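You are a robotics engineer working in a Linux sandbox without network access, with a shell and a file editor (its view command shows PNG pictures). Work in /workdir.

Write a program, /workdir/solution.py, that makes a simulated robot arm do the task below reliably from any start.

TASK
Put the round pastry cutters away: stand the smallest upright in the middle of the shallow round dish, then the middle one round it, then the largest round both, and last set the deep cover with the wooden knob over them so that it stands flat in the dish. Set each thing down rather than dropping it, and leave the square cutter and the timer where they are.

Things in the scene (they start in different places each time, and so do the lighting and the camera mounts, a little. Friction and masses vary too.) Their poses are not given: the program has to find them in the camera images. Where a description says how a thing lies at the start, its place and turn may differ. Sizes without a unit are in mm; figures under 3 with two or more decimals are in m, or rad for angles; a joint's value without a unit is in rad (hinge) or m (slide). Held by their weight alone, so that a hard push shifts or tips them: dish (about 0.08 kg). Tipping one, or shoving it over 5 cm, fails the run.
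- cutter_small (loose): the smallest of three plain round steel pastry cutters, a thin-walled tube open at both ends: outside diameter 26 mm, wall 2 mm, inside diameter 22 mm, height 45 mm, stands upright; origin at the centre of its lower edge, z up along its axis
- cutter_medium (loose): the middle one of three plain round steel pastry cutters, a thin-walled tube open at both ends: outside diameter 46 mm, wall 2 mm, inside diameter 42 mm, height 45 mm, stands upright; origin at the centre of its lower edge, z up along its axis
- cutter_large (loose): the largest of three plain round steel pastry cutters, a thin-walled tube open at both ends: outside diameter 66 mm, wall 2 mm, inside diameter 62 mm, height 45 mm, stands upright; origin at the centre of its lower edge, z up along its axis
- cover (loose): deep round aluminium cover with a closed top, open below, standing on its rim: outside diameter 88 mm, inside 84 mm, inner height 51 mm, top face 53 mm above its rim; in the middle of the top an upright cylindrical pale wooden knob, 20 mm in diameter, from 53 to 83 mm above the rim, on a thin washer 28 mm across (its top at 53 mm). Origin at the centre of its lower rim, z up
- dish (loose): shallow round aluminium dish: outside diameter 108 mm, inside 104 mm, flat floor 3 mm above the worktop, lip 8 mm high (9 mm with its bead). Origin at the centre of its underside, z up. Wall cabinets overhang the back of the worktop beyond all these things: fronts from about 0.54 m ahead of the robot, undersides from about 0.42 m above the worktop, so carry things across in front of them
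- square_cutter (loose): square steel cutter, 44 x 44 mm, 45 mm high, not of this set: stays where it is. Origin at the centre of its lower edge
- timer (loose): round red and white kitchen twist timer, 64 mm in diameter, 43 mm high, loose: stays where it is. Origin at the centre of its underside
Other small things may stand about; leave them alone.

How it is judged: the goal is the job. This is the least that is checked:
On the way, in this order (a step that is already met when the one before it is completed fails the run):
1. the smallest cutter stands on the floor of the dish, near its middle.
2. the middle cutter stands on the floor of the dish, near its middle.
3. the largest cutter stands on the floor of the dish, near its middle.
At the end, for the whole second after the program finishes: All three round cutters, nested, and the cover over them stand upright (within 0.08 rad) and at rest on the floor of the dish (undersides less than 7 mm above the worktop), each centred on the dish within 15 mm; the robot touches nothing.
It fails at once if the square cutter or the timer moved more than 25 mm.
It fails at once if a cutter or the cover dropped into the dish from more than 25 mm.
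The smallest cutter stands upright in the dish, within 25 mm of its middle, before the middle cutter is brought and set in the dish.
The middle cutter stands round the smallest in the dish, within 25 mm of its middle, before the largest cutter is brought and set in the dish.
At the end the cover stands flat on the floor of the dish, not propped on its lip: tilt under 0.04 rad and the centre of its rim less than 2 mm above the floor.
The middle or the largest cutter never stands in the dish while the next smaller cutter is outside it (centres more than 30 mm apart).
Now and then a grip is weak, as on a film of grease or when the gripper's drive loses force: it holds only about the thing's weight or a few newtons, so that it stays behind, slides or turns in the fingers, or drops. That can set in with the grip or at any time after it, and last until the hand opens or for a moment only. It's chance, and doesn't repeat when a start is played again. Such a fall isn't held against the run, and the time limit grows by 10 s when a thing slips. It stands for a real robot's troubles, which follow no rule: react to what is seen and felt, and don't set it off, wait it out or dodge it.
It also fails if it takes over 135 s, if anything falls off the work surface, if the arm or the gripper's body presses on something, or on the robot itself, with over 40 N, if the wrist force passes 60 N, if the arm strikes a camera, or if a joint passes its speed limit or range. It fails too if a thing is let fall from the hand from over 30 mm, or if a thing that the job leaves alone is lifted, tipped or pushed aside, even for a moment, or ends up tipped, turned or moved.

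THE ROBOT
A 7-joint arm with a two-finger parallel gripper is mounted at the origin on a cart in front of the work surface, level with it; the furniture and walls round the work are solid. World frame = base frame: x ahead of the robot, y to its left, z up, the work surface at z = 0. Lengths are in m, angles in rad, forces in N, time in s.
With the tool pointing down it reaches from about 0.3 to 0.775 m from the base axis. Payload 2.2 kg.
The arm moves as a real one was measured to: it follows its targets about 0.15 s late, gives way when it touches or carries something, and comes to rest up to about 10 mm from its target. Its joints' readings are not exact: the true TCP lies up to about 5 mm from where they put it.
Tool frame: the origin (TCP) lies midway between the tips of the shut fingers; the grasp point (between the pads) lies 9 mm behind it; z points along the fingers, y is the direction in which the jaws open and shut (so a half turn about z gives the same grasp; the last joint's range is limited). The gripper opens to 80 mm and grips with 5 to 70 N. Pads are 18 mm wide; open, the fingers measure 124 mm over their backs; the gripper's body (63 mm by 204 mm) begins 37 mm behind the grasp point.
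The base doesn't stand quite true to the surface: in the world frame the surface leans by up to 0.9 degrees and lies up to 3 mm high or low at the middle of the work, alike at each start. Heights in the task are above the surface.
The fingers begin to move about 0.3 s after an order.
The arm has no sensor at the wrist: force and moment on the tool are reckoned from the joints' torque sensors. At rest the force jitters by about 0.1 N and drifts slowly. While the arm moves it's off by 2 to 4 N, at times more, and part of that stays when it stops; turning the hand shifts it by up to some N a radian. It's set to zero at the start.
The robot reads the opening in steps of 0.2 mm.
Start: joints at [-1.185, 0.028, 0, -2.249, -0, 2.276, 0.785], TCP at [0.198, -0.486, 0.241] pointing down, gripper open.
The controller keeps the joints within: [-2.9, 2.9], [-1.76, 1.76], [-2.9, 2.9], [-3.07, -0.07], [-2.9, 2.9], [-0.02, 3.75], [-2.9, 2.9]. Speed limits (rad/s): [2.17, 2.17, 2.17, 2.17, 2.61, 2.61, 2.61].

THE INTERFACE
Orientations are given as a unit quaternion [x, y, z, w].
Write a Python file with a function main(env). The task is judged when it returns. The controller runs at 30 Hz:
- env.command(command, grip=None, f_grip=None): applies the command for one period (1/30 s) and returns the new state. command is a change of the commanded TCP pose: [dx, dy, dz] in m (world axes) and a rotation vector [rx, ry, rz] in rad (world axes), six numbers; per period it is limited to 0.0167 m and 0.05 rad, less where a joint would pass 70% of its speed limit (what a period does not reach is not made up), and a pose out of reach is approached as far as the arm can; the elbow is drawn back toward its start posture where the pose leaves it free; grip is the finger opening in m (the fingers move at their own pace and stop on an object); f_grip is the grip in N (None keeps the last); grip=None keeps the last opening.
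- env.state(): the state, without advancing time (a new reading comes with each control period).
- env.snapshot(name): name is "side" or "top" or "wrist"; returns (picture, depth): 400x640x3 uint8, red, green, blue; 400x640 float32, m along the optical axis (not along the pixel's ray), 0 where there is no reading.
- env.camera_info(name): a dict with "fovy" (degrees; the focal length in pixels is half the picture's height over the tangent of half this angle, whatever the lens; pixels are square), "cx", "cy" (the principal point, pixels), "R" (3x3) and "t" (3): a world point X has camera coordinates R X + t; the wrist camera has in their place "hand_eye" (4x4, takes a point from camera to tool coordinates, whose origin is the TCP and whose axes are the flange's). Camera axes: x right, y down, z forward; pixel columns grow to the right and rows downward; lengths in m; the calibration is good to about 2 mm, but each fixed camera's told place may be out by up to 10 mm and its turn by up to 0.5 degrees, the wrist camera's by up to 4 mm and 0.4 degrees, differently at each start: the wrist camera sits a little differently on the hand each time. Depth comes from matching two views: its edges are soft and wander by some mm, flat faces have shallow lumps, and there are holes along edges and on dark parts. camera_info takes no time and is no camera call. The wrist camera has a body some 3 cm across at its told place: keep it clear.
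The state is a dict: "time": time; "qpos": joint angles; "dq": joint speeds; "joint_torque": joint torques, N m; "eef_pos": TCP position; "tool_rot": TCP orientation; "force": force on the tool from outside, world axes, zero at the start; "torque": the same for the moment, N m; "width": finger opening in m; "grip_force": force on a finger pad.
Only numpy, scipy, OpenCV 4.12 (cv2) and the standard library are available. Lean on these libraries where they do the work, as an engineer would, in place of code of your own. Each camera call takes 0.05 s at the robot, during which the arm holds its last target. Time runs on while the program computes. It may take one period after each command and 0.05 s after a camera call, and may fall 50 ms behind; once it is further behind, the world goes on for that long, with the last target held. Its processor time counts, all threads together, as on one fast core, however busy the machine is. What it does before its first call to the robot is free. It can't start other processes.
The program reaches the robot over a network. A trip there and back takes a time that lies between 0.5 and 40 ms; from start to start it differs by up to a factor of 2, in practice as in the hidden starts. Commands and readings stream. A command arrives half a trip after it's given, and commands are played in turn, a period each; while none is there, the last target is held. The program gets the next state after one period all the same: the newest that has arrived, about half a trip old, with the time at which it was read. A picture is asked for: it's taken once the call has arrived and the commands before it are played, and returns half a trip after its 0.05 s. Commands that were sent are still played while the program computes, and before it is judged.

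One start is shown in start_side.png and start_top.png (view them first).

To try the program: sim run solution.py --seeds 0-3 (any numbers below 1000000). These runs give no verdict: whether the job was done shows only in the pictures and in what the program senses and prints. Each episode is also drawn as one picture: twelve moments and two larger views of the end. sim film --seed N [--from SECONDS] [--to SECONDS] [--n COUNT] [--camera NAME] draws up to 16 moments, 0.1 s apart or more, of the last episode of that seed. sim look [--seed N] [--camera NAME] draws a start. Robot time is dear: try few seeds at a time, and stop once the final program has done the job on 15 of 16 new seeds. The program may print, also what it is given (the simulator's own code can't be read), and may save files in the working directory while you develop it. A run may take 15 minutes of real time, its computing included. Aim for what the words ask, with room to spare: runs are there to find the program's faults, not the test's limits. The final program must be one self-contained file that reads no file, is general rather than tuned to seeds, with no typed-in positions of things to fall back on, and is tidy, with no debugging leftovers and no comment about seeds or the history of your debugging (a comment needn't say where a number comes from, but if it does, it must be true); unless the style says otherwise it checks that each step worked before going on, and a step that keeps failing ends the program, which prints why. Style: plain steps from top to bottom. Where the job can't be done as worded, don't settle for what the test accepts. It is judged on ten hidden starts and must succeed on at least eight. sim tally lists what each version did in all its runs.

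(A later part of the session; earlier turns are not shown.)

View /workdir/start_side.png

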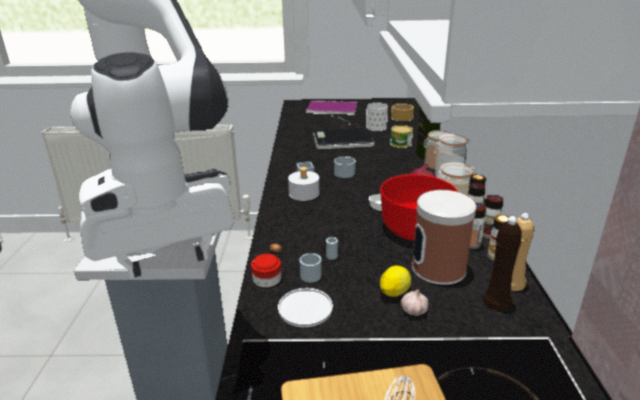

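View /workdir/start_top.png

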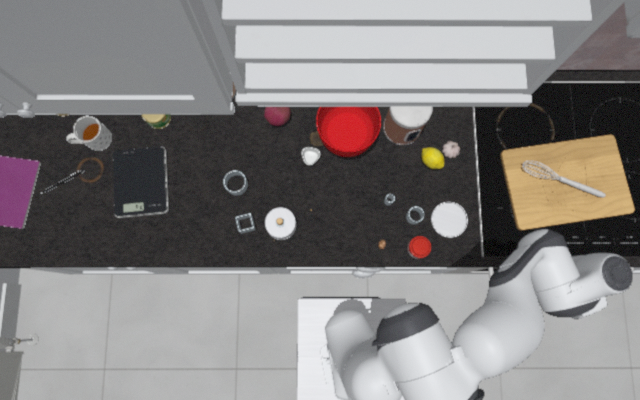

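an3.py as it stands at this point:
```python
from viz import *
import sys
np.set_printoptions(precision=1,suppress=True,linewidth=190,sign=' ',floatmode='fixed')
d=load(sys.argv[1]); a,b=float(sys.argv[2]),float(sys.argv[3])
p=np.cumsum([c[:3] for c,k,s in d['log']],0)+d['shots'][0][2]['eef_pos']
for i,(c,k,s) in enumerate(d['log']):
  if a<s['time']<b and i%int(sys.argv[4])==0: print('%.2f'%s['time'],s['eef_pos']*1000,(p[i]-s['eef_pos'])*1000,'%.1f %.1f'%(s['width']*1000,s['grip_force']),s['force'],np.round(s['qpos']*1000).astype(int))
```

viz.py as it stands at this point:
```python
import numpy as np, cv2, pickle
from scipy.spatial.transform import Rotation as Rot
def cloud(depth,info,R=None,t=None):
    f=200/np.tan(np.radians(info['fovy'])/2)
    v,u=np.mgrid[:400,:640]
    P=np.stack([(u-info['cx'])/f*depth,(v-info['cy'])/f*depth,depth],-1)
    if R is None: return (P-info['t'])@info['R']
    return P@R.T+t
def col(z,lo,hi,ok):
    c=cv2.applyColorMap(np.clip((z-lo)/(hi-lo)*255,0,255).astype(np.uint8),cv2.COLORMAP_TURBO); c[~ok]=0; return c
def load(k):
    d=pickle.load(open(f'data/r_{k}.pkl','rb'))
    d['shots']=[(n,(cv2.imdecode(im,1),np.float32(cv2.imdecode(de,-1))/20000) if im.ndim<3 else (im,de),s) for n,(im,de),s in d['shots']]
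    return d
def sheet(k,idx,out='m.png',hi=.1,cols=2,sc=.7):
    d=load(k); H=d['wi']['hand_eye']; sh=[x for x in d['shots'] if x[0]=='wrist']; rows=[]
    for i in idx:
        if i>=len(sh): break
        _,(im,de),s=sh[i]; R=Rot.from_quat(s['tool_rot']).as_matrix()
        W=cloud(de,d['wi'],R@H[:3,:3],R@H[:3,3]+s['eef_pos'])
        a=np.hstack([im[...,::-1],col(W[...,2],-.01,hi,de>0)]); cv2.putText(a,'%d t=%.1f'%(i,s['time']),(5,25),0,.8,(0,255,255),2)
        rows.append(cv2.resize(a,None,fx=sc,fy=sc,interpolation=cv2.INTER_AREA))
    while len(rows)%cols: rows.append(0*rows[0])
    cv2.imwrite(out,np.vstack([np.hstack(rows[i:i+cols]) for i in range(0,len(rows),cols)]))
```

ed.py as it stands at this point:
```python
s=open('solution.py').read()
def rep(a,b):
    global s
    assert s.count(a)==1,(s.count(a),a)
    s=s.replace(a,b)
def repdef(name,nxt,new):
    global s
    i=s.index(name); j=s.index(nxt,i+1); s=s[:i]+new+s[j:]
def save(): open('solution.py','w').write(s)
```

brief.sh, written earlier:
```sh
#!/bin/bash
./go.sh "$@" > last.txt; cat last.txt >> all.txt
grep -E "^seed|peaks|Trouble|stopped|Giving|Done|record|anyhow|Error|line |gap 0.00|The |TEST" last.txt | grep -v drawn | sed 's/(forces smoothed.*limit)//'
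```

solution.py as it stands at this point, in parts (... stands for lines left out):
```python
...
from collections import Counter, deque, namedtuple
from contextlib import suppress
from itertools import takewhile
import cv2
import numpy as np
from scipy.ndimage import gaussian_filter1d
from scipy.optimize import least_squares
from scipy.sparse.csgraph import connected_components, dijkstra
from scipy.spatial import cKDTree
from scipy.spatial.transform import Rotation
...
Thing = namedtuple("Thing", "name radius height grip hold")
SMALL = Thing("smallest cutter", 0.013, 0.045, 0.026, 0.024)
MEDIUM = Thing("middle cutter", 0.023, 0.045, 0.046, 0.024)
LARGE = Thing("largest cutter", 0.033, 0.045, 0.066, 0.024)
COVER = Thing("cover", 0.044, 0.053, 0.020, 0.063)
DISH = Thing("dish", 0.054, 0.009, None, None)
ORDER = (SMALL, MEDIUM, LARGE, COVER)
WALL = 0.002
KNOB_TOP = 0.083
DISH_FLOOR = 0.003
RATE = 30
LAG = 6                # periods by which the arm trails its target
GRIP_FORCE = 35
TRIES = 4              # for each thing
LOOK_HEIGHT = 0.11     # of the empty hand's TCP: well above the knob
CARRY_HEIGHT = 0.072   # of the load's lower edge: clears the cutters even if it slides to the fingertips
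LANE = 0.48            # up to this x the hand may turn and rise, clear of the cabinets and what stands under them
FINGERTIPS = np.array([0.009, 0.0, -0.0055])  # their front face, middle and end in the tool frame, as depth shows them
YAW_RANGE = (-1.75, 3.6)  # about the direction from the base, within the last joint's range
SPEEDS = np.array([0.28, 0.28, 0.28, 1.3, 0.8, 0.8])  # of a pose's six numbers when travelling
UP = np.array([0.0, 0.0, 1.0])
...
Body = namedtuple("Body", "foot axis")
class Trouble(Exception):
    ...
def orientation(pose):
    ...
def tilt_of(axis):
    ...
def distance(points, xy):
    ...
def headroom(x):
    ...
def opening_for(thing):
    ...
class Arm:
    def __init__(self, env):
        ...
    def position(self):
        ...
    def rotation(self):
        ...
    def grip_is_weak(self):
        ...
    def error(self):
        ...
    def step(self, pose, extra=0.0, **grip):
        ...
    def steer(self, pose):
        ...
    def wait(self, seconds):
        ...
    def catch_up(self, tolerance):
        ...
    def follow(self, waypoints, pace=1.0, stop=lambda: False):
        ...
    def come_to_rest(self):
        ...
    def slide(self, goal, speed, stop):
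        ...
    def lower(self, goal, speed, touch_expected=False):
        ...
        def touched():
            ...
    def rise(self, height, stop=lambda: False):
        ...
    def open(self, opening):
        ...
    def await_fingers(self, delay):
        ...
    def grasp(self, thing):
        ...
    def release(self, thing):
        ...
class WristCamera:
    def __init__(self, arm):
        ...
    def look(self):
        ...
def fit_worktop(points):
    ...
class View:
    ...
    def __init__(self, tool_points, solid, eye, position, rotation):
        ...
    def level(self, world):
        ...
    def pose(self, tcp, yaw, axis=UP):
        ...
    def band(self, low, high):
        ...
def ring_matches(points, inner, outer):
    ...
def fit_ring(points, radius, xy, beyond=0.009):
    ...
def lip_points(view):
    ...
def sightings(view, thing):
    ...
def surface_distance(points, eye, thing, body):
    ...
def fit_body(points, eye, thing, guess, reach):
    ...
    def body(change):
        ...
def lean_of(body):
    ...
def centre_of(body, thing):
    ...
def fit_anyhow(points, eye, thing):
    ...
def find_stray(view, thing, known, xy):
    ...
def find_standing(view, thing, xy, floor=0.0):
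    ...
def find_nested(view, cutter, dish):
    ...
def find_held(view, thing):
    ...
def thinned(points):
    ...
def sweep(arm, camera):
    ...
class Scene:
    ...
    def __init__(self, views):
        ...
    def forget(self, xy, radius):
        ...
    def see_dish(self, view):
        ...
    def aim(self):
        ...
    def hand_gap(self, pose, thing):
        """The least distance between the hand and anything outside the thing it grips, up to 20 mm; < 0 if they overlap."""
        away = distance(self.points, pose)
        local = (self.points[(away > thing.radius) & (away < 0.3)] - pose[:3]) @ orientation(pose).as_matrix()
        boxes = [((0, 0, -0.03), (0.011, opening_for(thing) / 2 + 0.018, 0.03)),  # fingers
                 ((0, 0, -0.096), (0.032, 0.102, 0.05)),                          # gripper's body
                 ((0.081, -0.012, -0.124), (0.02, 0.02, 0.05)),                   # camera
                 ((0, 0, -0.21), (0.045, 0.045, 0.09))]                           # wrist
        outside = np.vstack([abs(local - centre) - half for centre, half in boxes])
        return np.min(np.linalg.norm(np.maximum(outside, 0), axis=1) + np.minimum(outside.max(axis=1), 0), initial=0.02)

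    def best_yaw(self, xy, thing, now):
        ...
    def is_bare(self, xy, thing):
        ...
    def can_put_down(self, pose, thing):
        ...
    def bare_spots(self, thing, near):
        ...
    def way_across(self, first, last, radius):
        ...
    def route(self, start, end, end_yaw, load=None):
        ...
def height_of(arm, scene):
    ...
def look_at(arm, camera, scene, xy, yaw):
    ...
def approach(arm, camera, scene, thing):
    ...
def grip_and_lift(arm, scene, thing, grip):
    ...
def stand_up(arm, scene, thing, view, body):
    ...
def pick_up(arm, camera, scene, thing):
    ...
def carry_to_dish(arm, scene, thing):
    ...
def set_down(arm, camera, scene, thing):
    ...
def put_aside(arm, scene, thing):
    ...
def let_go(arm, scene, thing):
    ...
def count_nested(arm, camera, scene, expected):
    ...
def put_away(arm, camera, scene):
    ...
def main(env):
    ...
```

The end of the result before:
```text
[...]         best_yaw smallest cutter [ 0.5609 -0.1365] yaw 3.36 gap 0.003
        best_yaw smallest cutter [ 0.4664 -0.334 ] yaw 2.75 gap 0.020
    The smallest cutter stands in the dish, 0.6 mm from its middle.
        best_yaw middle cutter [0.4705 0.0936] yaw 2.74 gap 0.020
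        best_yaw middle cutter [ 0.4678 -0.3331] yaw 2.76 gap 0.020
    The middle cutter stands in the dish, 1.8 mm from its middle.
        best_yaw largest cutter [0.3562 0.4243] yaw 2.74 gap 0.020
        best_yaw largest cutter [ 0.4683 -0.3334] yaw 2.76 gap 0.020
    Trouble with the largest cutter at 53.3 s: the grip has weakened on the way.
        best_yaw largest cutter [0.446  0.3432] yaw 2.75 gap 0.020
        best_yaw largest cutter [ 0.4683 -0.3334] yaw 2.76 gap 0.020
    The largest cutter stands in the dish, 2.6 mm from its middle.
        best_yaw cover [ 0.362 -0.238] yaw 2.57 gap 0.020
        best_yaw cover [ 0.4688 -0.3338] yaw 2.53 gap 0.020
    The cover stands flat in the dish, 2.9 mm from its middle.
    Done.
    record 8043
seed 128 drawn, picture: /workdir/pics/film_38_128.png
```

```bash
cd /workdir; python3 an3.py 7997 14.6 17.2 2 | cut -c1-85; echo; python3 an3.py 8043 52.6 56.5 3 | cut -c1-85; cat > an6.py <<'E'
from viz import *
import glob
for f in sorted(glob.glob('data/r_*')):
  d=pickle.load(open(f,'rb')); out=[]; g=0; t0=0
  for c,k,s in d['log']:
    if k.get('grip')==0: t0=s['time']; on=True
    elif 'grip' in k: t0=0
    if t0 and s['time']>t0+.8 and abs(s['grip_force']-(g or 35))>5: g=s['grip_force']+1e-6; out.append('%.1f(+%.1f):%.1f w%.0f'%(s['time'],s['time']-t0,g,s['width']*1e3))
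    if not t0: g=0
  print(f[7:11],out)
E
python3 an6.py
```

```text
14.67 [ 534.6  211.7   22.5] [-9.6 -2.3  9.4] 24.7 35.0 [-0.7 -5.3  0.8] [  327   587
14.73 [ 534.6  211.7   22.5] [-9.8 -2.4 11.8] 24.7 35.0 [-0.5 -5.5  0.7] [  328   587
14.80 [ 533.7  211.4   22.7] [-9.1 -2.1 14.9] 24.7 35.0 [-0.7 -5.0 -1.2] [  328   586
14.87 [ 532.1  210.7   23.9] [-7.5 -1.5 17.9] 24.7 35.0 [-1.1 -5.2 -0.7] [  329   581
14.93 [ 531.3  210.5   26.5] [-6.5 -1.2 20.2] 24.7 35.0 [-0.9 -5.2 -0.8] [  329   574
15.00 [ 531.3  210.4   30.5] [-6.1 -1.0 22.1] 24.7 35.0 [-1.8 -4.6  0.2] [  330   564
15.07 [ 531.6  210.5   35.4] [-6.1 -1.0 23.5] 24.7 35.0 [-1.6 -4.8  0.2] [  331   553
15.13 [ 532.2  210.7   41.0] [-6.4 -1.1 24.1] 24.7 35.0 [-1.6 -4.5  0.4] [  332   541
15.20 [ 532.8  210.8   47.2] [-6.8 -1.2 24.0] 24.7 35.0 [-0.7 -4.8 -0.4] [  333   528
15.27 [ 533.3  211.0   53.8] [-7.3 -1.3 23.4] 25.0 6.5 [-0.3 -4.1 -0.5] [  333   513 
15.33 [ 533.6  211.0   60.4] [-1.1  1.2 12.1] 25.0 5.0 [ 0.1 -4.3 -0.4] [  334   498 
15.40 [ 533.8  211.0   66.7] [ 5.2  3.8  0.1] 25.0 4.9 [-0.8 -5.4 -0.9] [  335   484 
15.47 [ 534.9  211.5   71.5] [ 4.0  3.3 -7.0] 25.0 4.9 [-0.7 -4.5  0.6] [  336   474 
15.53 [ 535.2  211.6   72.2] [  3.3   3.1 -11.4] 25.0 4.9 [-1.5 -5.1 -0.1] [  337   4
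15.60 [ 534.7  211.3   70.4] [  3.5   3.3 -14.3] 25.0 4.9 [-0.6 -4.2  0.4] [  339   4
15.67 [ 534.0  211.0   67.4] [  3.9   3.6 -16.8] 25.0 4.9 [-0.4 -4.2  1.2] [  340   4
15.73 [ 533.3  210.7   63.2] [  4.5   3.9 -18.9] 25.0 4.9 [-0.7 -3.5  1.6] [  341   4
15.80 [ 532.5  210.5   58.2] [  5.3   4.2 -20.6] 25.0 4.9 [-0.6 -3.6  1.1] [  342   5
15.87 [ 531.7  210.3   52.3] [  6.3   4.5 -20.6] 25.0 4.9 [-0.9 -3.5  1.5] [  342   5
15.93 [ 530.8  210.0   45.8] [  7.6   4.9 -18.6] 25.0 4.9 [-0.6 -3.1  0.6] [  343   5
16.00 [ 530.1  209.8   39.1] [  8.8   5.3 -15.1] 25.0 4.9 [-0.1 -3.5  0.9] [  344   5
16.07 [ 529.9  209.8   33.0] [  9.6   5.5 -11.4] 25.0 4.9 [ 0.3 -3.2  1.2] [  345   5
16.13 [ 530.4  210.0   28.1] [ 9.7  5.6 -8.0] 25.0 4.9 [ 1.3 -3.2  0.8] [  345   566 
16.20 [ 531.3  210.3   24.6] [ 9.2  5.4 -5.4] 25.0 4.9 [ 1.5 -2.7  1.1] [  346   577 
16.27 [ 532.5  210.8   22.5] [ 8.3  5.1 -2.8] 25.0 4.9 [ 1.3 -2.9  2.2] [  347   584 
16.33 [ 533.6  211.2   21.6] [ 7.3  4.7 -1.4] 25.0 4.9 [ 1.1 -3.3  1.9] [  348   588 
16.40 [ 534.6  211.6   21.7] [ 6.3  4.2 -1.2] 25.0 4.9 [ 0.3 -3.4  0.7] [  349   590 
16.47 [ 535.3  211.9   22.0] [ 5.6  3.9 -1.6] 25.0 4.9 [ 0.4 -3.5  0.9] [  351   590 
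16.53 [ 535.7  212.2   22.3] [ 5.1  3.7 -1.9] 25.0 4.9 [ 0.5 -3.5  0.5] [  352   590 
16.60 [ 535.9  212.3   22.4] [ 5.0  3.6 -2.0] 25.0 4.9 [ 0.6 -3.7  0.5] [  353   590 
16.67 [ 535.8  212.3   22.4] [ 5.0  3.5 -2.0] 25.0 4.9 [ 0.5 -3.7  0.6] [  354   590 
16.73 [ 535.9  212.3   22.4] [ 5.0  3.6 -2.0] 25.7 0.0 [ 0.4 -3.9  0.9] [  354   590 
16.80 [ 535.9  212.2   22.4] [ 5.0  3.6 -2.0] 30.5 0.0 [ 0.5 -3.8  0.8] [  355   590 
16.87 [ 536.0  212.2   22.5] [ 4.9  3.6 -2.0] 36.5 0.0 [ 0.5 -3.8  0.9] [  355   590 
16.93 [ 536.0  212.2   22.5] [ 4.9  3.6 -2.0] 43.2 0.0 [ 0.5 -3.9  0.8] [  356   590 
17.00 [ 536.0  212.2   22.5] [ 4.9  3.6 -2.0] 46.8 0.0 [ 0.4 -3.9  0.9] [  356   590 
17.07 [ 536.0  212.2   22.5] [ 4.9  3.6 -2.0] 47.8 0.0 [ 0.6 -3.8  0.9] [  357   590 
17.13 [ 536.0  212.3   22.5] [ 4.9  3.6 -2.0] 48.0 0.0 [ 0.6 -3.7  1.0] [  357   590 

52.62 [ 351.7  423.2   86.0] [ 2.2  3.3  2.3] 64.3 34.9 [ 1.7 -2.8 -0.0] [  815   391
52.72 [ 351.9  423.0   86.0] [ 7.7  0.6  5.6] 64.3 34.9 [ 1.4 -3.3 -0.7] [  817   391
52.82 [ 353.6  422.4   86.5] [17.9 -5.3  8.3] 64.3 34.9 [ 1.1 -3.6 -1.0] [  817   391
52.92 [ 360.1  420.6   88.4] [ 28.3 -13.2   7.9] 64.3 34.9 [ 0.6 -3.8 -0.5] [  816   
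53.02 [ 373.0  415.0   91.4] [ 33.5 -19.3   5.2] 64.3 34.9 [ 1.0 -3.4 -1.1] [  807   
53.12 [ 391.5  404.0   94.6] [ 31.3 -22.4   2.1] 64.3 34.9 [ 0.5 -4.6 -2.3] [  783   
53.22 [ 410.8  389.0   97.2] [ 24.8 -24.7  -0.4] 64.3 34.9 [ 1.7 -4.1 -2.0] [  751   
53.32 [ 427.2  372.8   98.4] [ 18.0 -28.1  -1.4] 64.3 7.7 [ 1.2 -3.8 -1.8] [  718   3
53.42 [ 440.2  356.3   97.9] [10.7 -6.8 -6.1] 64.3 35.0 [ 1.1 -4.2 -1.7] [  687   392
53.52 [ 449.8  342.5   96.5] [ 0.9  6.7 -6.3] 64.3 35.0 [ 2.1 -5.5 -1.5] [  661   393
53.62 [ 451.7  338.7   93.8] [-2.3 11.3 -5.3] 64.3 35.0 [ 1.0 -4.2 -1.7] [  653   399
53.72 [ 449.0  341.5   91.1] [-0.9  9.5 -3.7] 64.3 35.0 [ 0.3 -3.7 -1.6] [  653   405
53.82 [ 446.6  344.5   89.2] [ 1.0  6.7 -4.4] 64.3 35.0 [-0.2 -2.8 -2.2] [  653   410
53.92 [ 445.7  345.7   88.0] [ 1.9  5.1 -7.5] 64.3 35.0 [-0.0 -2.8 -2.4] [  653   413
54.02 [ 445.1  345.3   86.0] [  2.7   4.8 -11.9] 64.3 35.0 [ 0.4 -3.4 -1.9] [  653   
54.12 [ 443.9  344.5   82.2] [  4.2   5.2 -16.9] 64.3 35.0 [ 0.5 -4.1 -2.5] [  653   
54.22 [ 442.5  343.5   76.2] [  6.4   6.0 -20.2] 64.3 35.0 [ 1.6 -3.8 -1.4] [  653   
54.32 [ 441.9  343.1   67.8] [  8.0   6.4 -18.3] 64.3 35.0 [ 1.3 -4.1 -1.5] [  653   
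54.42 [ 442.1  343.2   58.1] [  9.0   6.4 -13.9] 64.3 35.0 [ 1.2 -4.5 -1.9] [  653   
54.52 [ 443.1  343.8   50.0] [  9.0   5.8 -11.3] 64.3 35.0 [ 0.8 -4.8 -1.1] [  653   
54.62 [ 444.6  344.4   44.3] [ 8.2  5.0 -9.3] 64.3 35.0 [ 0.3 -4.3 -1.1] [  652   513
54.72 [ 446.0  344.6   39.8] [ 7.1  4.5 -7.0] 64.3 35.0 [ 0.0 -3.5 -1.1] [  652   525
54.82 [ 446.9  344.5   36.3] [ 6.2  4.3 -4.4] 64.3 35.0 [ 0.7 -3.5 -0.8] [  651   534
54.92 [ 447.3  344.4   34.1] [ 5.4  4.0 -1.8] 64.3 35.0 [ 0.8 -3.3 -0.8] [  651   540
55.02 [ 447.5  344.4   33.3] [ 4.9  3.8 -1.3] 64.3 35.0 [ 1.1 -3.1 -0.7] [  651   542
55.12 [ 447.7  344.5   33.4] [ 4.3  3.4 -3.2] 64.3 35.0 [ 1.1 -3.4 -0.3] [  651   542
55.22 [ 447.7  344.5   33.4] [ 3.9  3.0 -5.4] 64.3 35.0 [ 0.9 -3.6 -0.3] [  651   542
55.32 [ 447.4  344.3   32.6] [ 3.8  3.0 -7.3] 64.3 35.0 [ 1.0 -2.9 -0.2] [  651   543
55.42 [ 446.9  343.9   30.6] [ 4.0  3.2 -8.2] 64.3 35.0 [ 0.7 -3.6 -0.8] [  651   547
55.52 [ 446.3  343.4   27.7] [ 4.5  3.5 -8.3] 64.3 35.0 [ 0.9 -3.8 -1.3] [  651   553
55.62 [ 445.7  343.0   24.3] [ 5.1  4.0 -7.8] 64.3 35.0 [-0.3 -4.2  3.2] [  651   560
55.72 [ 446.3  343.3   24.3] [ 4.5  3.7 -2.9] 64.3 35.0 [-1.3 -4.9  4.6] [  651   561
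55.82 [ 446.4  343.4   24.4] [ 4.4  3.6 -3.0] 64.3 35.0 [-0.7 -4.4  1.5] [  651   561
55.92 [ 446.4  343.4   24.4] [ 4.3  3.6 -3.0] 64.3 35.0 [-0.9 -4.3  1.6] [  651   561
56.02 [ 446.4  343.4   24.4] [ 4.3  3.5 -3.0] 65.0 0.1 [-0.2 -4.0  0.0] [  651   561 
56.12 [ 446.5  343.5   24.4] [ 4.3  3.5 -3.0] 72.7 0.0 [-0.4 -4.3  0.1] [  651   561 
56.22 [ 446.5  343.5   24.4] [ 4.2  3.5 -3.0] 79.0 0.0 [-0.4 -4.3 -0.1] [  651   561 
56.32 [ 446.5  343.5   24.5] [ 4.2  3.5 -3.0] 79.9 0.0 [-0.4 -4.2 -0.0] [  651   561 
56.42 [ 446.5  343.5   24.5] [-1.4 -0.8  1.5] 79.9 0.0 [-0.3 -4.3 -0.1] [  651   561 
0039 ['63.8(+0.8):7.1 w20']
1410 []
1768 []
1798 ['56.7(+1.2):26.2 w46', '56.7(+1.2):9.4 w46', '56.8(+1.3):35.0 w46']
2161 []
2292 []
2578 []
3993 ['36.2(+6.3):41.1 w45', '36.4(+6.5):36.0 w45']
5487 []
5917 ['55.6(+0.8):22.4 w67']
6034 []
6825 ['48.0(+0.8):13.2 w64', '55.0(+7.8):35.0 w64', '63.3(+0.8):6.2 w20']
7705 []
7997 ['15.2(+1.4):14.8 w25', '15.3(+1.4):6.5 w25']
8043 ['34.0(+1.7):24.0 w45', '34.1(+1.7):35.0 w45', '53.2(+2.7):19.7 w64', '53.3(+2.8):9.2 w64', '53.4(+2.8):35.0 w64']
8520 ['47.6(+0.8):24.1 w64', '53.8(+7.0):35.0 w64']
8662 ['17.5(+2.6):18.5 w25', '22.1(+7.2):35.0 w25', '50.7(+0.8):2.0 w64']
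9151 ['34.9(+0.8):1.8 w45']
9157 []
9328 []
9616 ['33.9(+0.9):11.8 w45']
9774 []
9892 []
```

```bash
cd /workdir; python3 - <<'E'
from ed import *
rep('''"""The least distance between the hand and anything outside the thing it grips, up to 20 mm; < 0 if they overlap."""''','''"""The hand's least distance from anything outside the thing it grips: at most 20 mm, below 0 if they meet."""''')
save()
E
cat > h.py <<'E'

# test harness: leaves the middle cutter far from where the hand then reports a slip, with shut fingers
_carry = carry_to_dish
_done = set()
def carry_to_dish(arm, scene, thing):
    if thing is not MEDIUM or _done: return _carry(arm, scene, thing)
    _done.add(thing)
    put_aside(arm, scene, thing); let_go(arm, scene, thing); arm.rise(.04)
    far = np.array([.42, arm.target[1] + (.3 if arm.target[1] < .1 else -.3)])
    arm.follow(scene.route(arm.target, far, 0.)); arm.open(0.); arm.wait(1.2)
    raise Trouble('TEST lost out of view')
E
./brief.sh 17 h.py; sed -n '/^def lip_points/,/def forget/p' solution.py
```

```text
seed 17: ran (96.6 s, 2.2 s of it while the program computed)
  peaks : {'wrist_N': 7.73, 'joint_speed': 0.52}
    The smallest cutter stands in the dish, 1.7 mm from its middle.
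    Trouble with the middle cutter at 40.9 s: TEST lost out of view.
        fit_anyhow (Body(foot=array([ 0.3915,  0.3221, -0.0011]), axis=array([-0.0151, -0.0056,  0.9999])), 0.8871794871794871) 2923
    The middle cutter stands in the dish, 2.2 mm from its middle.
    The largest cutter stands in the dish, 3.2 mm from its middle.
    The cover stands flat in the dish, 2.4 mm from its middle.
    Done.
    record 9892
def lip_points(view):
    """Points as high as the dish's lip, without the feet of taller things."""
    low = view.band(0.0052, 0.012)
    gap = cKDTree(view.band(0.016, 0.04)[::3, :2]).query(low[:, :2], distance_upper_bound=0.004)[0]
    return low[gap > 0.004]


def sightings(view, thing):
    """Places in the view where the thing may stand upright, each with how well it matches (1 at best)."""
    if thing is COVER:
        knob = view.band(KNOB_TOP - 0.008, KNOB_TOP + 0.009)
        for xy, score in ring_matches(view.band(thing.height - 0.006, KNOB_TOP + 0.012), -1, thing.radius - 0.001):
            yield xy, score * (np.sum(distance(knob, xy) < 0.02) > 50)
    else:
        points = lip_points(view) if thing is DISH else view.band(0.026, thing.height + 0.007)
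        for xy, score in ring_matches(points, thing.radius - 0.003, thing.radius + 0.001):
            xy, share = fit_ring(points, thing.radius, xy)
            yield xy, min(share, 2 * score)


def surface_distance(points, eye, thing, body):
    """How far each point is from the side of the thing's wall, top or knob that faces the eye."""
    along = (points - body.foot) @ body.axis
    outward = points - body.foot - np.outer(along, body.axis)
    facing = np.sign(np.sum(outward * (eye - points), axis=1))
    radius = np.linalg.norm(outward, axis=1) - facing * WALL / 2
    wall, knob = thing.radius - WALL / 2, (thing.grip - WALL) / 2
    faces = [(wall, wall, 0, thing.height)]
    if thing is COVER:
        faces += [(0, wall, thing.height, thing.height), (knob, knob, thing.height, KNOB_TOP),
                  (0, knob, KNOB_TOP, KNOB_TOP)]
    return np.min([np.hypot(radius - np.clip(radius, r0, r1), along - np.clip(along, z0, z1))
                   for r0, r1, z0, z1 in faces], axis=0)


def fit_body(points, eye, thing, guess, reach):
    """The thing's pose within reach of a guess, and how many of the points lie on it."""
    across = np.linalg.svd([guess.axis])[2][1:]

    def body(change):
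        axis = guess.axis + change[3:] @ across / thing.height
        axis /= np.linalg.norm(axis)
        return Body(guess.foot + change[:3] + (guess.axis - axis) * thing.height / 2, axis)

    change = np.zeros(5)
    for reach, noise in ((reach, 0.003), (0.004, 0.001)):
        near = points[surface_distance(points, eye, thing, body(change)) < reach]
        if len(near) < 50:
            return guess, 0
        near = near[::1 + len(near) // 800]
        change = least_squares(lambda c: surface_distance(near, eye, thing, body(c)), change,
                               loss="cauchy", f_scale=noise, x_scale=0.003, ftol=1e-4, max_nfev=25).x
    foot, axis = body(change)
    on = points[surface_distance(points, eye, thing, body(change)) < 0.0015]
    if thing is not COVER and len(on):
        # A tube's wall leaves its place along the axis open: its upper rim fixes that.
        foot = foot + axis * (np.percentile((on - foot) @ axis, 99) - thing.height)
    return Body(foot, axis), len(on)


def lean_of(body):
    return np.arccos(min(1, body.axis[2]))


def centre_of(body, thing):
    return body.foot + body.axis * thing.height / 2


def fit_anyhow(points, eye, thing):
    """The pose, of any kind, that puts most of a heap of points on the thing, and the share of them on it."""
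    points = points[::1 + len(points) // 600]
    low, high = np.percentile(points, [2, 98], axis=0)
    centre = np.r_[(low[:2] + high[:2]) / 2, high[2] / 2]
    turns = [(0, 0)] + [(yaw, 30) for yaw in range(0, 360, 90)] + [(yaw, 90) for yaw in range(0, 180, 45)]
    axes = Rotation.from_euler("ZY", turns, degrees=True).apply(UP)
    body, count = max((fit_body(points, eye, thing, Body(centre - axis * thing.height / 2, axis), 0.03)
                       for axis in axes), key=lambda fit: fit[1])
    if body.axis[2] < 0 and thing is not COVER:
        body = Body(body.foot + thing.height * body.axis, -body.axis)
    return body, count / len(points)


def find_stray(view, thing, known, xy):
    """The thing in any pose among the points that the known ones don't explain, nearest xy first; or None."""
    columns = np.vstack([known * [1, 1, share] for share in (0.25, 0.5, 0.75, 1)])
    points = view.solid[cKDTree(columns).query(view.solid, distance_upper_bound=0.01)[0] > 0.01]
    cells = thinned(points)
    if len(cells) == 0:
        return None
    tree = cKDTree(cells)
    labels = connected_components(tree.sparse_distance_matrix(tree, 0.012))[1][tree.query(points)[1]]
    heaps = [points[labels == label] for label in np.flatnonzero(np.bincount(labels) > 300)]
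    heaps = [heap for heap in heaps if np.ptp(heap, axis=0).max() < 2 * thing.radius + 0.06]
    for heap in sorted(heaps, key=lambda heap: distance(heap, xy).mean())[:2]:
        body, share = fit_anyhow(heap, view.eye, thing)
        if share > 0.7:
            return body
    return None


def find_standing(view, thing, xy, floor=0.0):
    """The thing standing upright near xy, or None."""
    points = view.points[distance(view.points, xy) < thing.radius + 0.02]
    body = fit_body(points, view.eye, thing, Body(np.r_[xy, floor], UP), 0.012)[0]
    top = points[abs(points[:, 2] - thing.height - floor) < 0.004]
    share = fit_ring(top[distance(top, body.foot) > thing.radius - 0.003], thing.radius, body.foot[:2])[1]
    return body if share > 0.8 and lean_of(body) < 0.06 else None


def find_nested(view, cutter, dish):
    """The centre of a cutter whose rim is level and at the right height about the middle of the dish, or None."""
    rims = view.band(DISH_FLOOR + cutter.height - 0.005, DISH_FLOOR + cutter.height + 0.003)
    rims = rims[distance(rims, dish) < cutter.radius + 0.015][::2]
    centres = dish + np.mgrid[-0.012:0.013:0.002, -0.012:0.013:0.002].reshape(2, -1).T
    votes = [np.sum(abs(distance(rims, centre) - cutter.radius + WALL / 2) < 0.0015) for centre in centres]
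    xy, share = fit_ring(rims, cutter.radius, centres[np.argmax(votes)], beyond=0.004)
    return xy if share > 0.7 and distance(xy, dish) < 0.013 else None


def find_held(view, thing):
    """The thing's pose between the fingers, where it may have slid or turned."""
    axis = view.tool.apply(-UP)
    points = view.band(view.tcp[2] - thing.hold - 0.022, view.tcp[2] + 0.03)
    points = points[distance(points, view.tcp) < thing.radius + 0.03][::8]
    body, count = max((fit_body(points, view.eye, thing, Body(view.tcp - (thing.hold + slid) * axis, axis), 0.008)
                       for slid in (0, 0.012)), key=lambda fit: fit[1])
    if count < 400 or body.axis @ axis < np.cos(0.35):
        raise Trouble("it does not hang straight between the fingers")
    return body


# ------------------------------------------------------------------ the scene and the way through it

def thinned(points):
    cells = np.round(points / 0.004).astype(int)
    return points[np.unique(cells @ [1000000, 1000, 1], return_index=True)[1]]


def sweep(arm, camera):
    """Pictures of the worktop, by turns looking down at its front and ahead at its back."""
    views = []
    for y, ahead in ((-0.22, False), (-0.1, True), (0.08, False), (0.24, True), (0.38, False)):
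        arm.follow([0.45, y, 0.28, 0, 0, -0.5] if ahead else [0.38, y, 0.23, 0, 0, -0.2])
        views.append(camera.look())
    return views


class Scene:
    """Where the things are, and points on whatever stands in the way."""

    def __init__(self, views):
        feet = np.array([view.pose(view.tcp * [1, 1, 0], 0) for view in views])
        self.ground = np.poly1d(np.polyfit(feet[:, 1], feet[:, 2], 1))  # the worktop's z along y
        points = thinned(np.vstack([view.solid for view in views]))
        company = cKDTree(points).query_ball_point(points, 0.008, return_length=True)
        self.points = points[(points[:, 0] > 0.22) & (points[:, 2] < 0.25) & (company > 3)]
        self.places = {}
        for thing in (DISH, *ORDER):
            self.places[thing], score = max((found for view in views for found in sightings(view, thing)),
                                            key=lambda found: found[1])
            if score < 0.7:
                raise Trouble(f"the {thing.name} is nowhere to be seen")
        self.dish_yaw = 0.0
        self.nest_offset = np.zeros(2)  # of the outermost cutter in the dish, from the dish's centre

    def forget(self, xy, radius):
```

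```bash
cd /workdir; md5sum solution.py; sim run solution.py --seeds 300-307 | tee final1.txt | sed 's/(forces smoothed.*limit)//' | grep -v printed
```

```text
811d280af4c52f7733081f8b5580e313  solution.py
seed 300: ran (83.38 s, 1.68 s of it while the program computed)
  peaks : {'wrist_N': 5.48, 'joint_speed': 0.34}
    Trouble with the smallest cutter at 17.7 s: the grip is weak.
    The smallest cutter stands in the dish, 2.4 mm from its middle.
    The middle cutter stands in the dish, 3.0 mm from its middle.
    The largest cutter stands in the dish, 3.3 mm from its middle.
    The cover stands flat in the dish, 2.5 mm from its middle.
    Done.
seed 301: ran (69.23 s, 1.86 s of it while the program computed)
  peaks : {'wrist_N': 8.27, 'joint_speed': 0.37}
    The smallest cutter stands in the dish, 1.5 mm from its middle.
    The middle cutter stands in the dish, 1.4 mm from its middle.
    The largest cutter stands in the dish, 1.7 mm from its middle.
    The cover stands flat in the dish, 2.6 mm from its middle.
    Done.
seed 302: ran (76.74 s, 1.73 s of it while the program computed)
  peaks : {'wrist_N': 6.64, 'joint_speed': 0.57}
    The smallest cutter stands in the dish, 0.5 mm from its middle.
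    The middle cutter stands in the dish, 0.9 mm from its middle.
    The largest cutter stands in the dish, 1.8 mm from its middle.
    The cover stands flat in the dish, 1.5 mm from its middle.
    Done.
seed 303: ran (84.94 s, 1.4 s of it while the program computed)
  peaks : {'wrist_N': 7.92, 'joint_speed': 0.53}
    Trouble with the smallest cutter at 16.9 s: the grip has weakened on the way.
    The smallest cutter stands in the dish, 0.8 mm from its middle.
    The middle cutter stands in the dish, 1.2 mm from its middle.
    The largest cutter stands in the dish, 2.4 mm from its middle.
    The cover stands flat in the dish, 1.8 mm from its middle.
    Done.
seed 304: ran (73.69 s, 1.59 s of it while the program computed)
  peaks : {'wrist_N': 5.77, 'joint_speed': 0.43}
    The smallest cutter stands in the dish, 0.8 mm from its middle.
    The middle cutter stands in the dish, 0.6 mm from its middle.
    The largest cutter stands in the dish, 1.1 mm from its middle.
    The cover stands flat in the dish, 1.1 mm from its middle.
    Done.
seed 305: ran (69.28 s, 1.52 s of it while the program computed)
  peaks : {'wrist_N': 6.06, 'joint_speed': 0.48}
    The smallest cutter stands in the dish, 1.5 mm from its middle.
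    The middle cutter stands in the dish, 2.2 mm from its middle.
    The largest cutter stands in the dish, 3.4 mm from its middle.
    The cover stands flat in the dish, 2.9 mm from its middle.
    Done.
seed 306: ran (79.79 s, 1.22 s of it while the program computed)
  peaks : {'wrist_N': 8.08, 'joint_speed': 0.41}
    The smallest cutter stands in the dish, 1.0 mm from its middle.
    The middle cutter stands in the dish, 2.1 mm from its middle.
    The largest cutter stands in the dish, 2.0 mm from its middle.
    The cover stands flat in the dish, 2.2 mm from its middle.
    Done.
seed 307: ran (82.08 s, 1.21 s of it while the program computed)
  peaks : {'wrist_N': 5.63, 'joint_speed': 0.54}
    The smallest cutter stands in the dish, 2.5 mm from its middle.
    The middle cutter stands in the dish, 1.4 mm from its middle.
    Trouble with the largest cutter at 48.0 s: the grip is weak.
    The largest cutter stands in the dish, 0.5 mm from its middle.
    The cover stands flat in the dish, 1.3 mm from its middle.
    Done.
seed 300 drawn, picture: /workdir/pics/film_47_300.png
seed 301 drawn, picture: /workdir/pics/film_47_301.png
seed 302 drawn, picture: /workdir/pics/film_47_302.png
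seed 303 drawn, picture: /workdir/pics/film_47_303.png
seed 304 drawn, picture: /workdir/pics/film_47_304.png
seed 305 drawn, picture: /workdir/pics/film_47_305.png
seed 306 drawn, picture: /workdir/pics/film_47_306.png
seed 307 drawn, picture: /workdir/pics/film_47_307.png
8 run
```

```bash
cd /workdir; sim run solution.py --seeds 308-315 | tee final2.txt | sed 's/(forces smoothed.*limit)//' | grep -v printed
```

View /workdir/pics/film_47_303.png

```text
seed 308: ran (70.21 s, 1.6 s of it while the program computed)
  peaks : {'wrist_N': 5.48, 'joint_speed': 0.44}
    The smallest cutter stands in the dish, 1.0 mm from its middle.
    The middle cutter stands in the dish, 1.5 mm from its middle.
    The largest cutter stands in the dish, 2.6 mm from its middle.
    The cover stands flat in the dish, 2.9 mm from its middle.
    Done.
seed 309: ran (70.95 s, 1.91 s of it while the program computed)
  peaks : {'wrist_N': 5.6, 'joint_speed': 0.44}
    The smallest cutter stands in the dish, 0.7 mm from its middle.
    The middle cutter stands in the dish, 0.8 mm from its middle.
    The largest cutter stands in the dish, 0.3 mm from its middle.
    The cover stands flat in the dish, 0.4 mm from its middle.
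    Done.
seed 310: ran (71.88 s, 1.07 s of it while the program computed)
  peaks : {'wrist_N': 5.85, 'joint_speed': 0.34}
    The smallest cutter stands in the dish, 1.7 mm from its middle.
    The middle cutter stands in the dish, 2.3 mm from its middle.
    The largest cutter stands in the dish, 3.1 mm from its middle.
    The cover stands flat in the dish, 1.7 mm from its middle.
    Done.
seed 311: ran (79.84 s, 1.77 s of it while the program computed)
  peaks : {'wrist_N': 6.27, 'joint_speed': 0.36}
    The smallest cutter stands in the dish, 2.1 mm from its middle.
    The middle cutter stands in the dish, 3.0 mm from its middle.
    The largest cutter stands in the dish, 3.0 mm from its middle.
    Trouble with the cover at 63.5 s: it slipped out of the fingers.
    The cover stands flat in the dish, 1.7 mm from its middle.
    Done.
seed 312: ran (71.69 s, 1.72 s of it while the program computed)
  peaks : {'wrist_N': 5.63, 'joint_speed': 0.46}
    The smallest cutter stands in the dish, 2.1 mm from its middle.
    The middle cutter stands in the dish, 1.9 mm from its middle.
    The largest cutter stands in the dish, 2.9 mm from its middle.
    The cover stands flat in the dish, 3.8 mm from its middle.
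    Done.
seed 313: ran (74.58 s, 2.15 s of it while the program computed)
  peaks : {'wrist_N': 5.79, 'joint_speed': 0.4}
    The smallest cutter stands in the dish, 2.6 mm from its middle.
    Trouble with the middle cutter at 30.7 s: the grip is weak.
    The middle cutter stands in the dish, 3.6 mm from its middle.
    The largest cutter stands in the dish, 2.9 mm from its middle.
    The cover stands flat in the dish, 2.2 mm from its middle.
    Done.
seed 314: ran (71.15 s, 1.84 s of it while the program computed)
  peaks : {'wrist_N': 6.26, 'joint_speed': 0.39}
    The smallest cutter stands in the dish, 2.6 mm from its middle.
    The middle cutter stands in the dish, 2.9 mm from its middle.
    The largest cutter stands in the dish, 4.3 mm from its middle.
    The cover stands flat in the dish, 3.4 mm from its middle.
    Done.
seed 315: ran (68.23 s, 1.42 s of it while the program computed)
  peaks : {'wrist_N': 6.39, 'joint_speed': 0.37}
    The smallest cutter stands in the dish, 2.9 mm from its middle.
    The middle cutter stands in the dish, 3.7 mm from its middle.
    The largest cutter stands in the dish, 3.6 mm from its middle.
    The cover stands flat in the dish, 3.6 mm from its middle.
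    Done.
seed 308 drawn, picture: /workdir/pics/film_55_308.png
seed 309 drawn, picture: /workdir/pics/film_55_309.png
seed 310 drawn, picture: /workdir/pics/film_55_310.png
seed 311 drawn, picture: /workdir/pics/film_55_311.png
seed 312 drawn, picture: /workdir/pics/film_55_312.png
seed 313 drawn, picture: /workdir/pics/film_55_313.png
seed 314 drawn, picture: /workdir/pics/film_55_314.png
seed 315 drawn, picture: /workdir/pics/film_55_315.png
8 run
```

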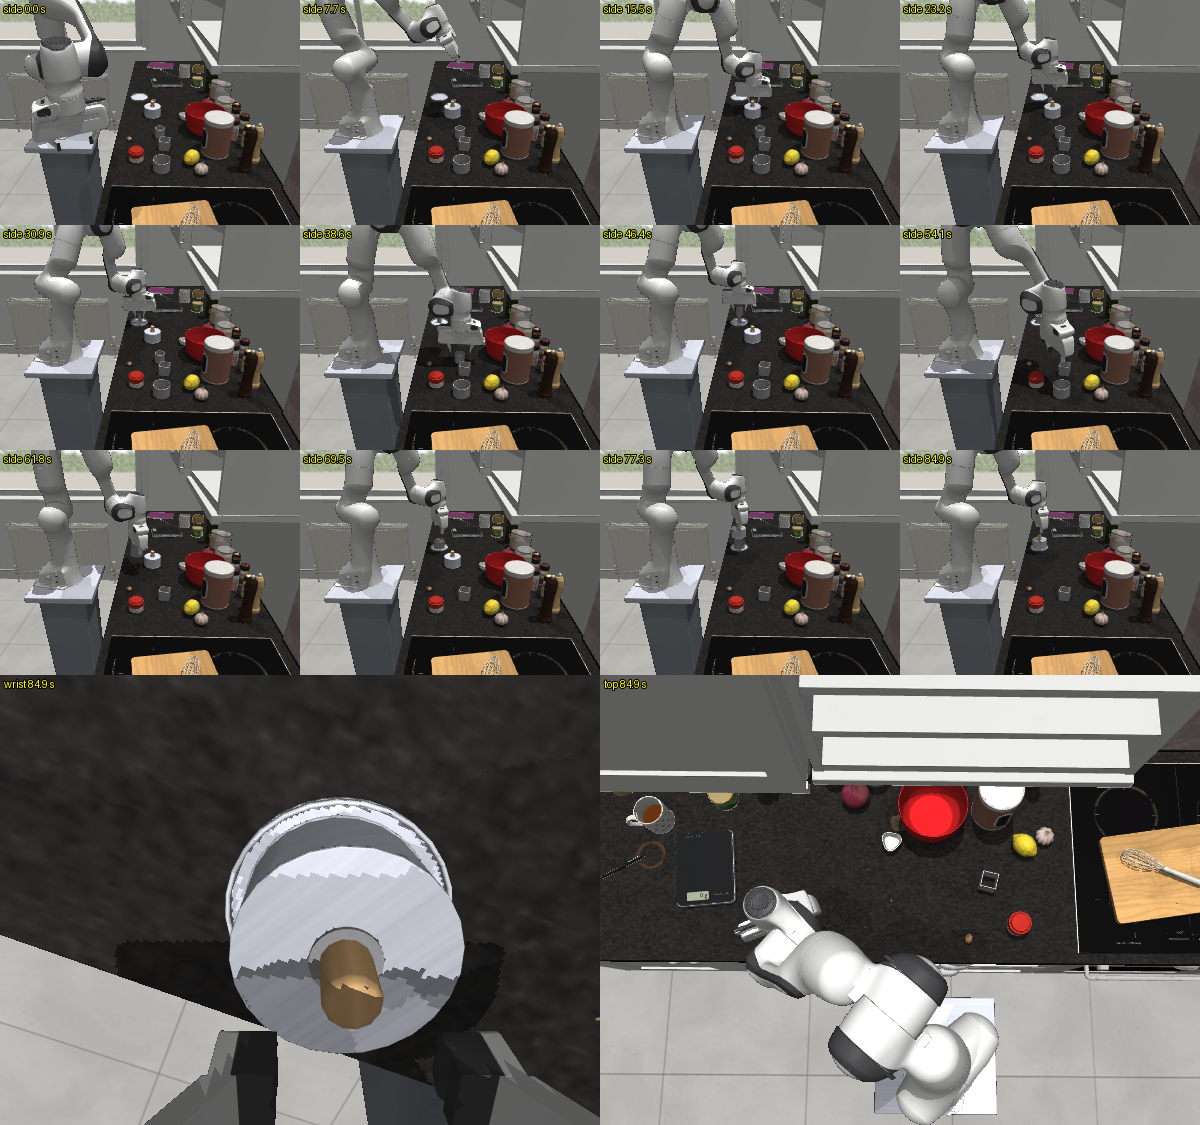

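```bash
cd /workdir; python3 - <<'E'
import cv2,numpy as np,glob
T=[]
for s in range(300,316):
    a=cv2.imread(glob.glob(f'pics/film_*_{s}.png')[0])
    first,last=a[:225,:300],a[450:675,900:1200]
    c=lambda i:cv2.resize(i[70:200,105:245],(215,200),interpolation=cv2.INTER_CUBIC)
    t=np.hstack([c(first),c(last),cv2.resize(a[700:1125,100:525],(200,200),interpolation=cv2.INTER_AREA)]); cv2.putText(t,str(s),(3,18),0,.6,(0,255,255),2); T.append(t)
T+=[0*T[0]]*2
cv2.imwrite('m.png',np.vstack([np.hstack(T[i:i+3]) for i in range(0,18,3)]))
E
sim film --seed 311 --from 62.2 --to 64.4 --n 12 --camera side; sim tally | tail -30; md5sum solution.py; grep -nE "seed|open\(['\"]|pickle|debug" solution.py
```

View /workdir/m.png

```text
picture: /workdir/pics/part_3_311.png
versions 1-3: 6 runs
version 4, dev.py: 2 runs, on seeds 0-1; peak wrist force 7 N, highest fall 1 mm, largest shift of a thing to be left alone 0 mm
version 5, dev.py: 3 runs, on seeds 2-4; peak wrist force 12 N, highest fall 0 mm, largest shift of a thing to be left alone 0 mm
version 6, dev.py: 4 runs, on seeds 4-7; peak wrist force 7 N, highest fall 0 mm, largest shift of a thing to be left alone 0 mm
version 7, dev.py: 8 runs, on seeds 8-15; peak wrist force 6 N, highest fall 0 mm, largest shift of a thing to be left alone 0 mm
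version 8, dev.py: 1 runs, on seeds 8; peak wrist force 11 N, highest fall 0 mm, largest shift of a thing to be left alone 0 mm
version 9, dev.py: 1 runs, on seeds 11; peak wrist force 12 N, highest fall 0 mm, largest shift of a thing to be left alone 0 mm
version 10, dev.py: 1 runs, on seeds 14; peak wrist force 10 N, highest fall 0 mm, largest shift of a thing to be left alone 0 mm
version 11, dev.py: 1 runs, on seeds 10; peak wrist force 8 N, highest fall 5 mm, largest shift of a thing to be left alone 0 mm
version 12, dev.py: 8 runs, on seeds 16-23; peak wrist force 8 N, highest fall 0 mm, largest shift of a thing to be left alone 0 mm
version 13, dev.py: 3 runs, on seeds 18,21,128; peak wrist force 8 N, highest fall 0 mm, largest shift of a thing to be left alone 0 mm
version 14, dev.py: 1 runs, on seeds 17; peak wrist force 8 N, highest fall 0 mm, largest shift of a thing to be left alone 0 mm
version 15, solution.py as it stands: 16 runs, on seeds 300-315; peak wrist force 8 N, highest fall 0 mm, largest shift of a thing to be left alone 0 mm
811d280af4c52f7733081f8b5580e313  solution.py
```

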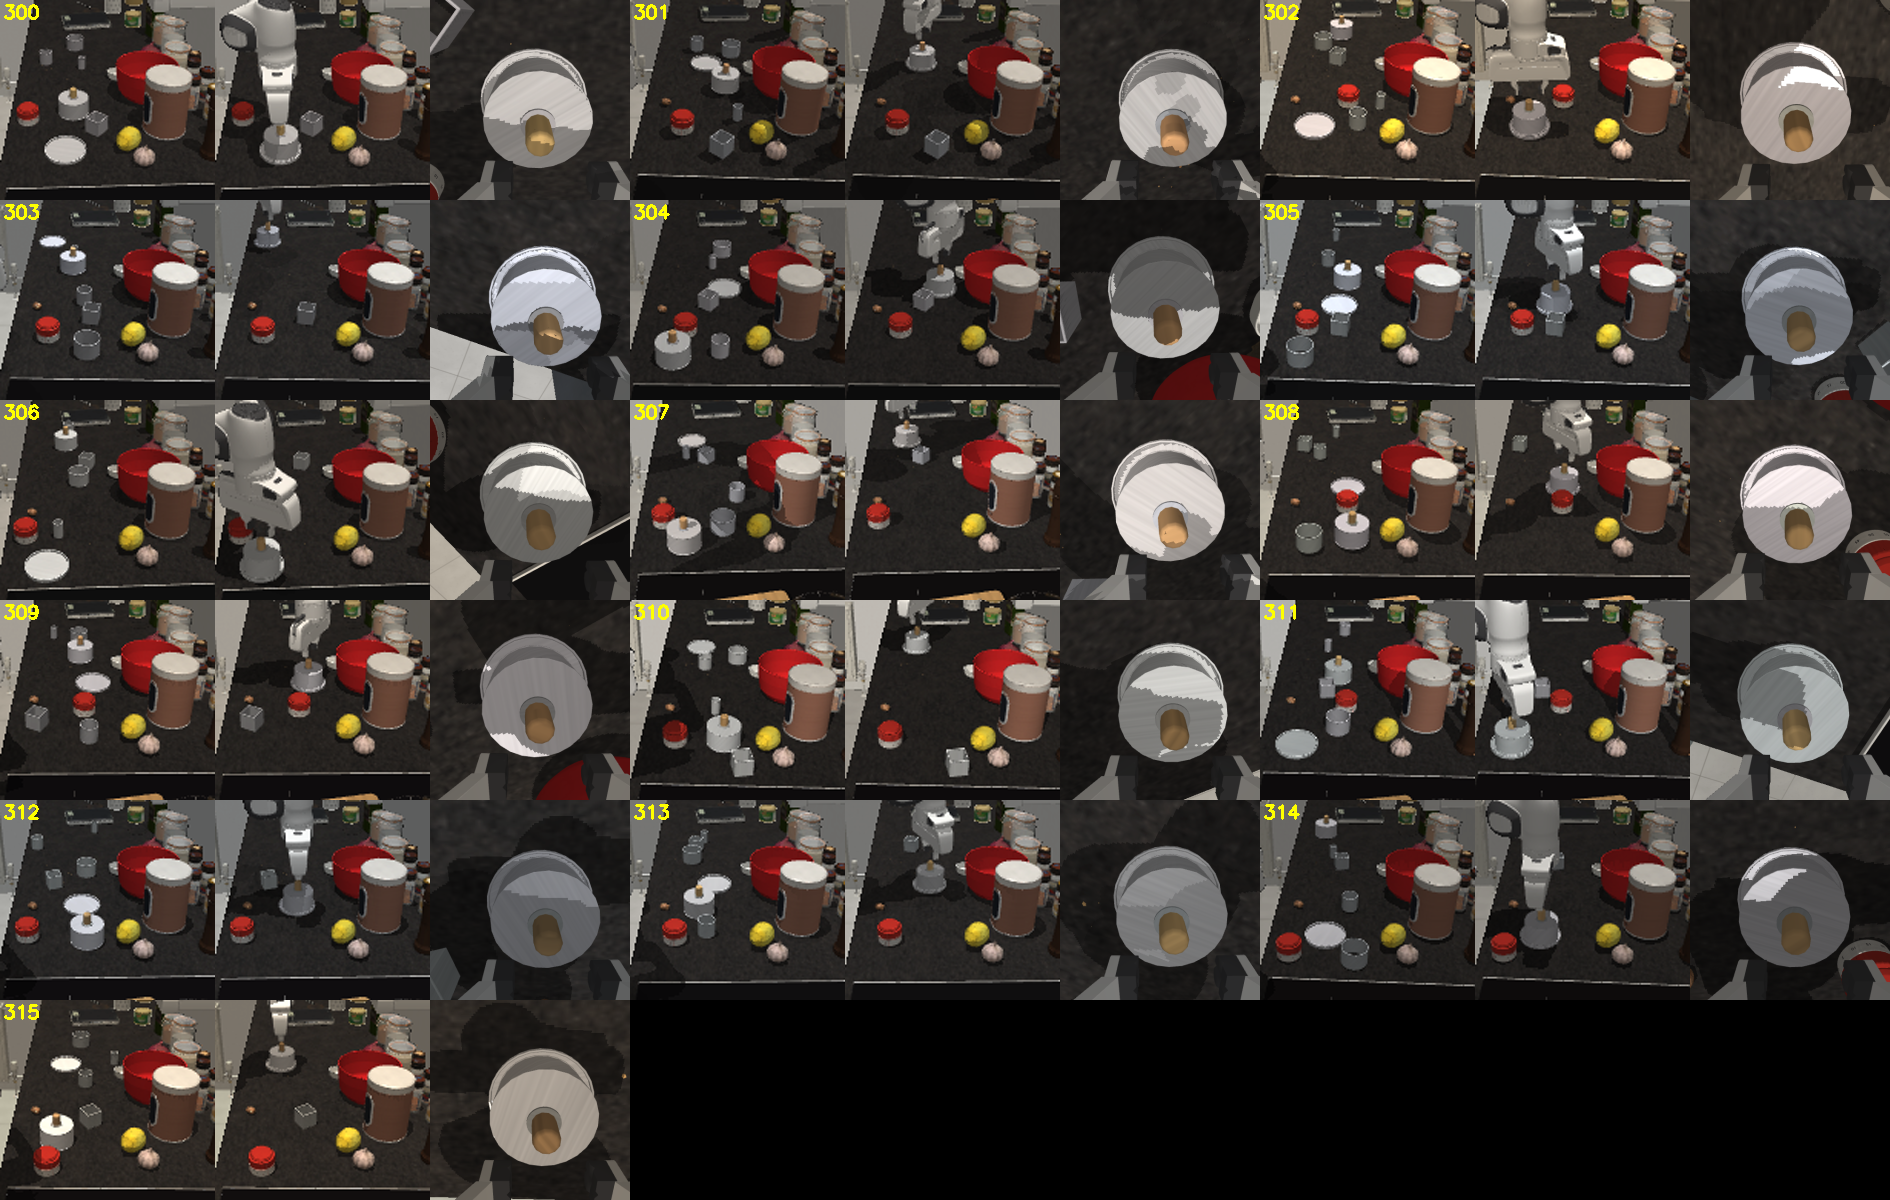

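View /workdir/pics/part_3_311.png

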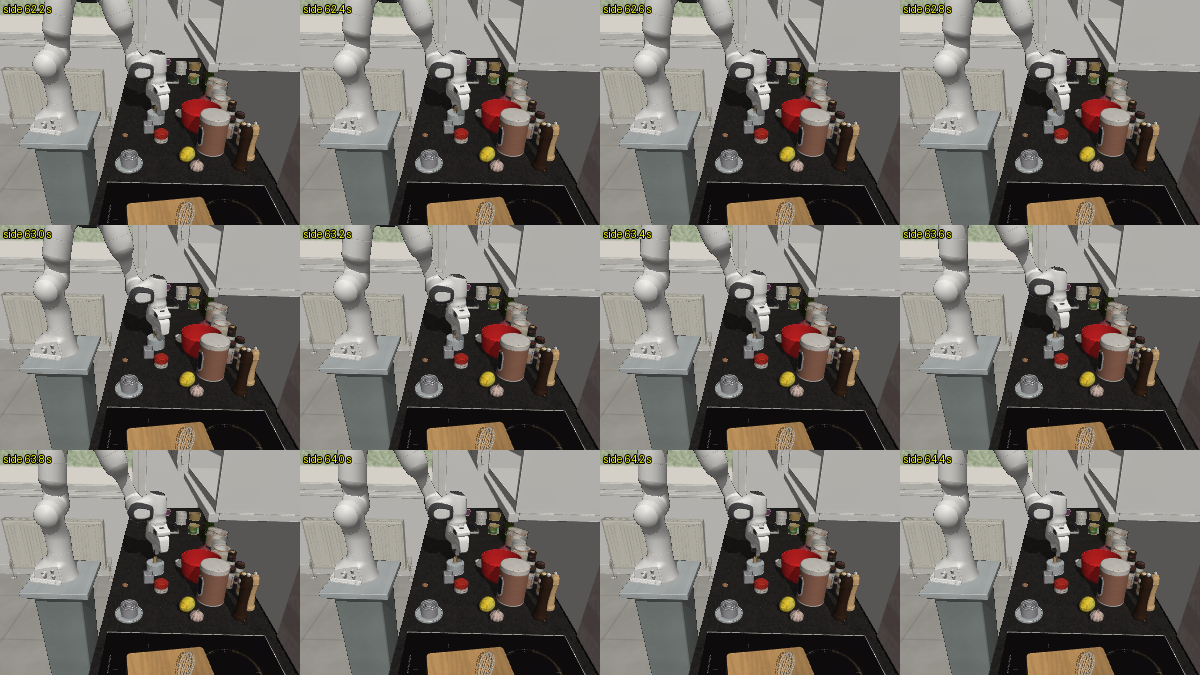

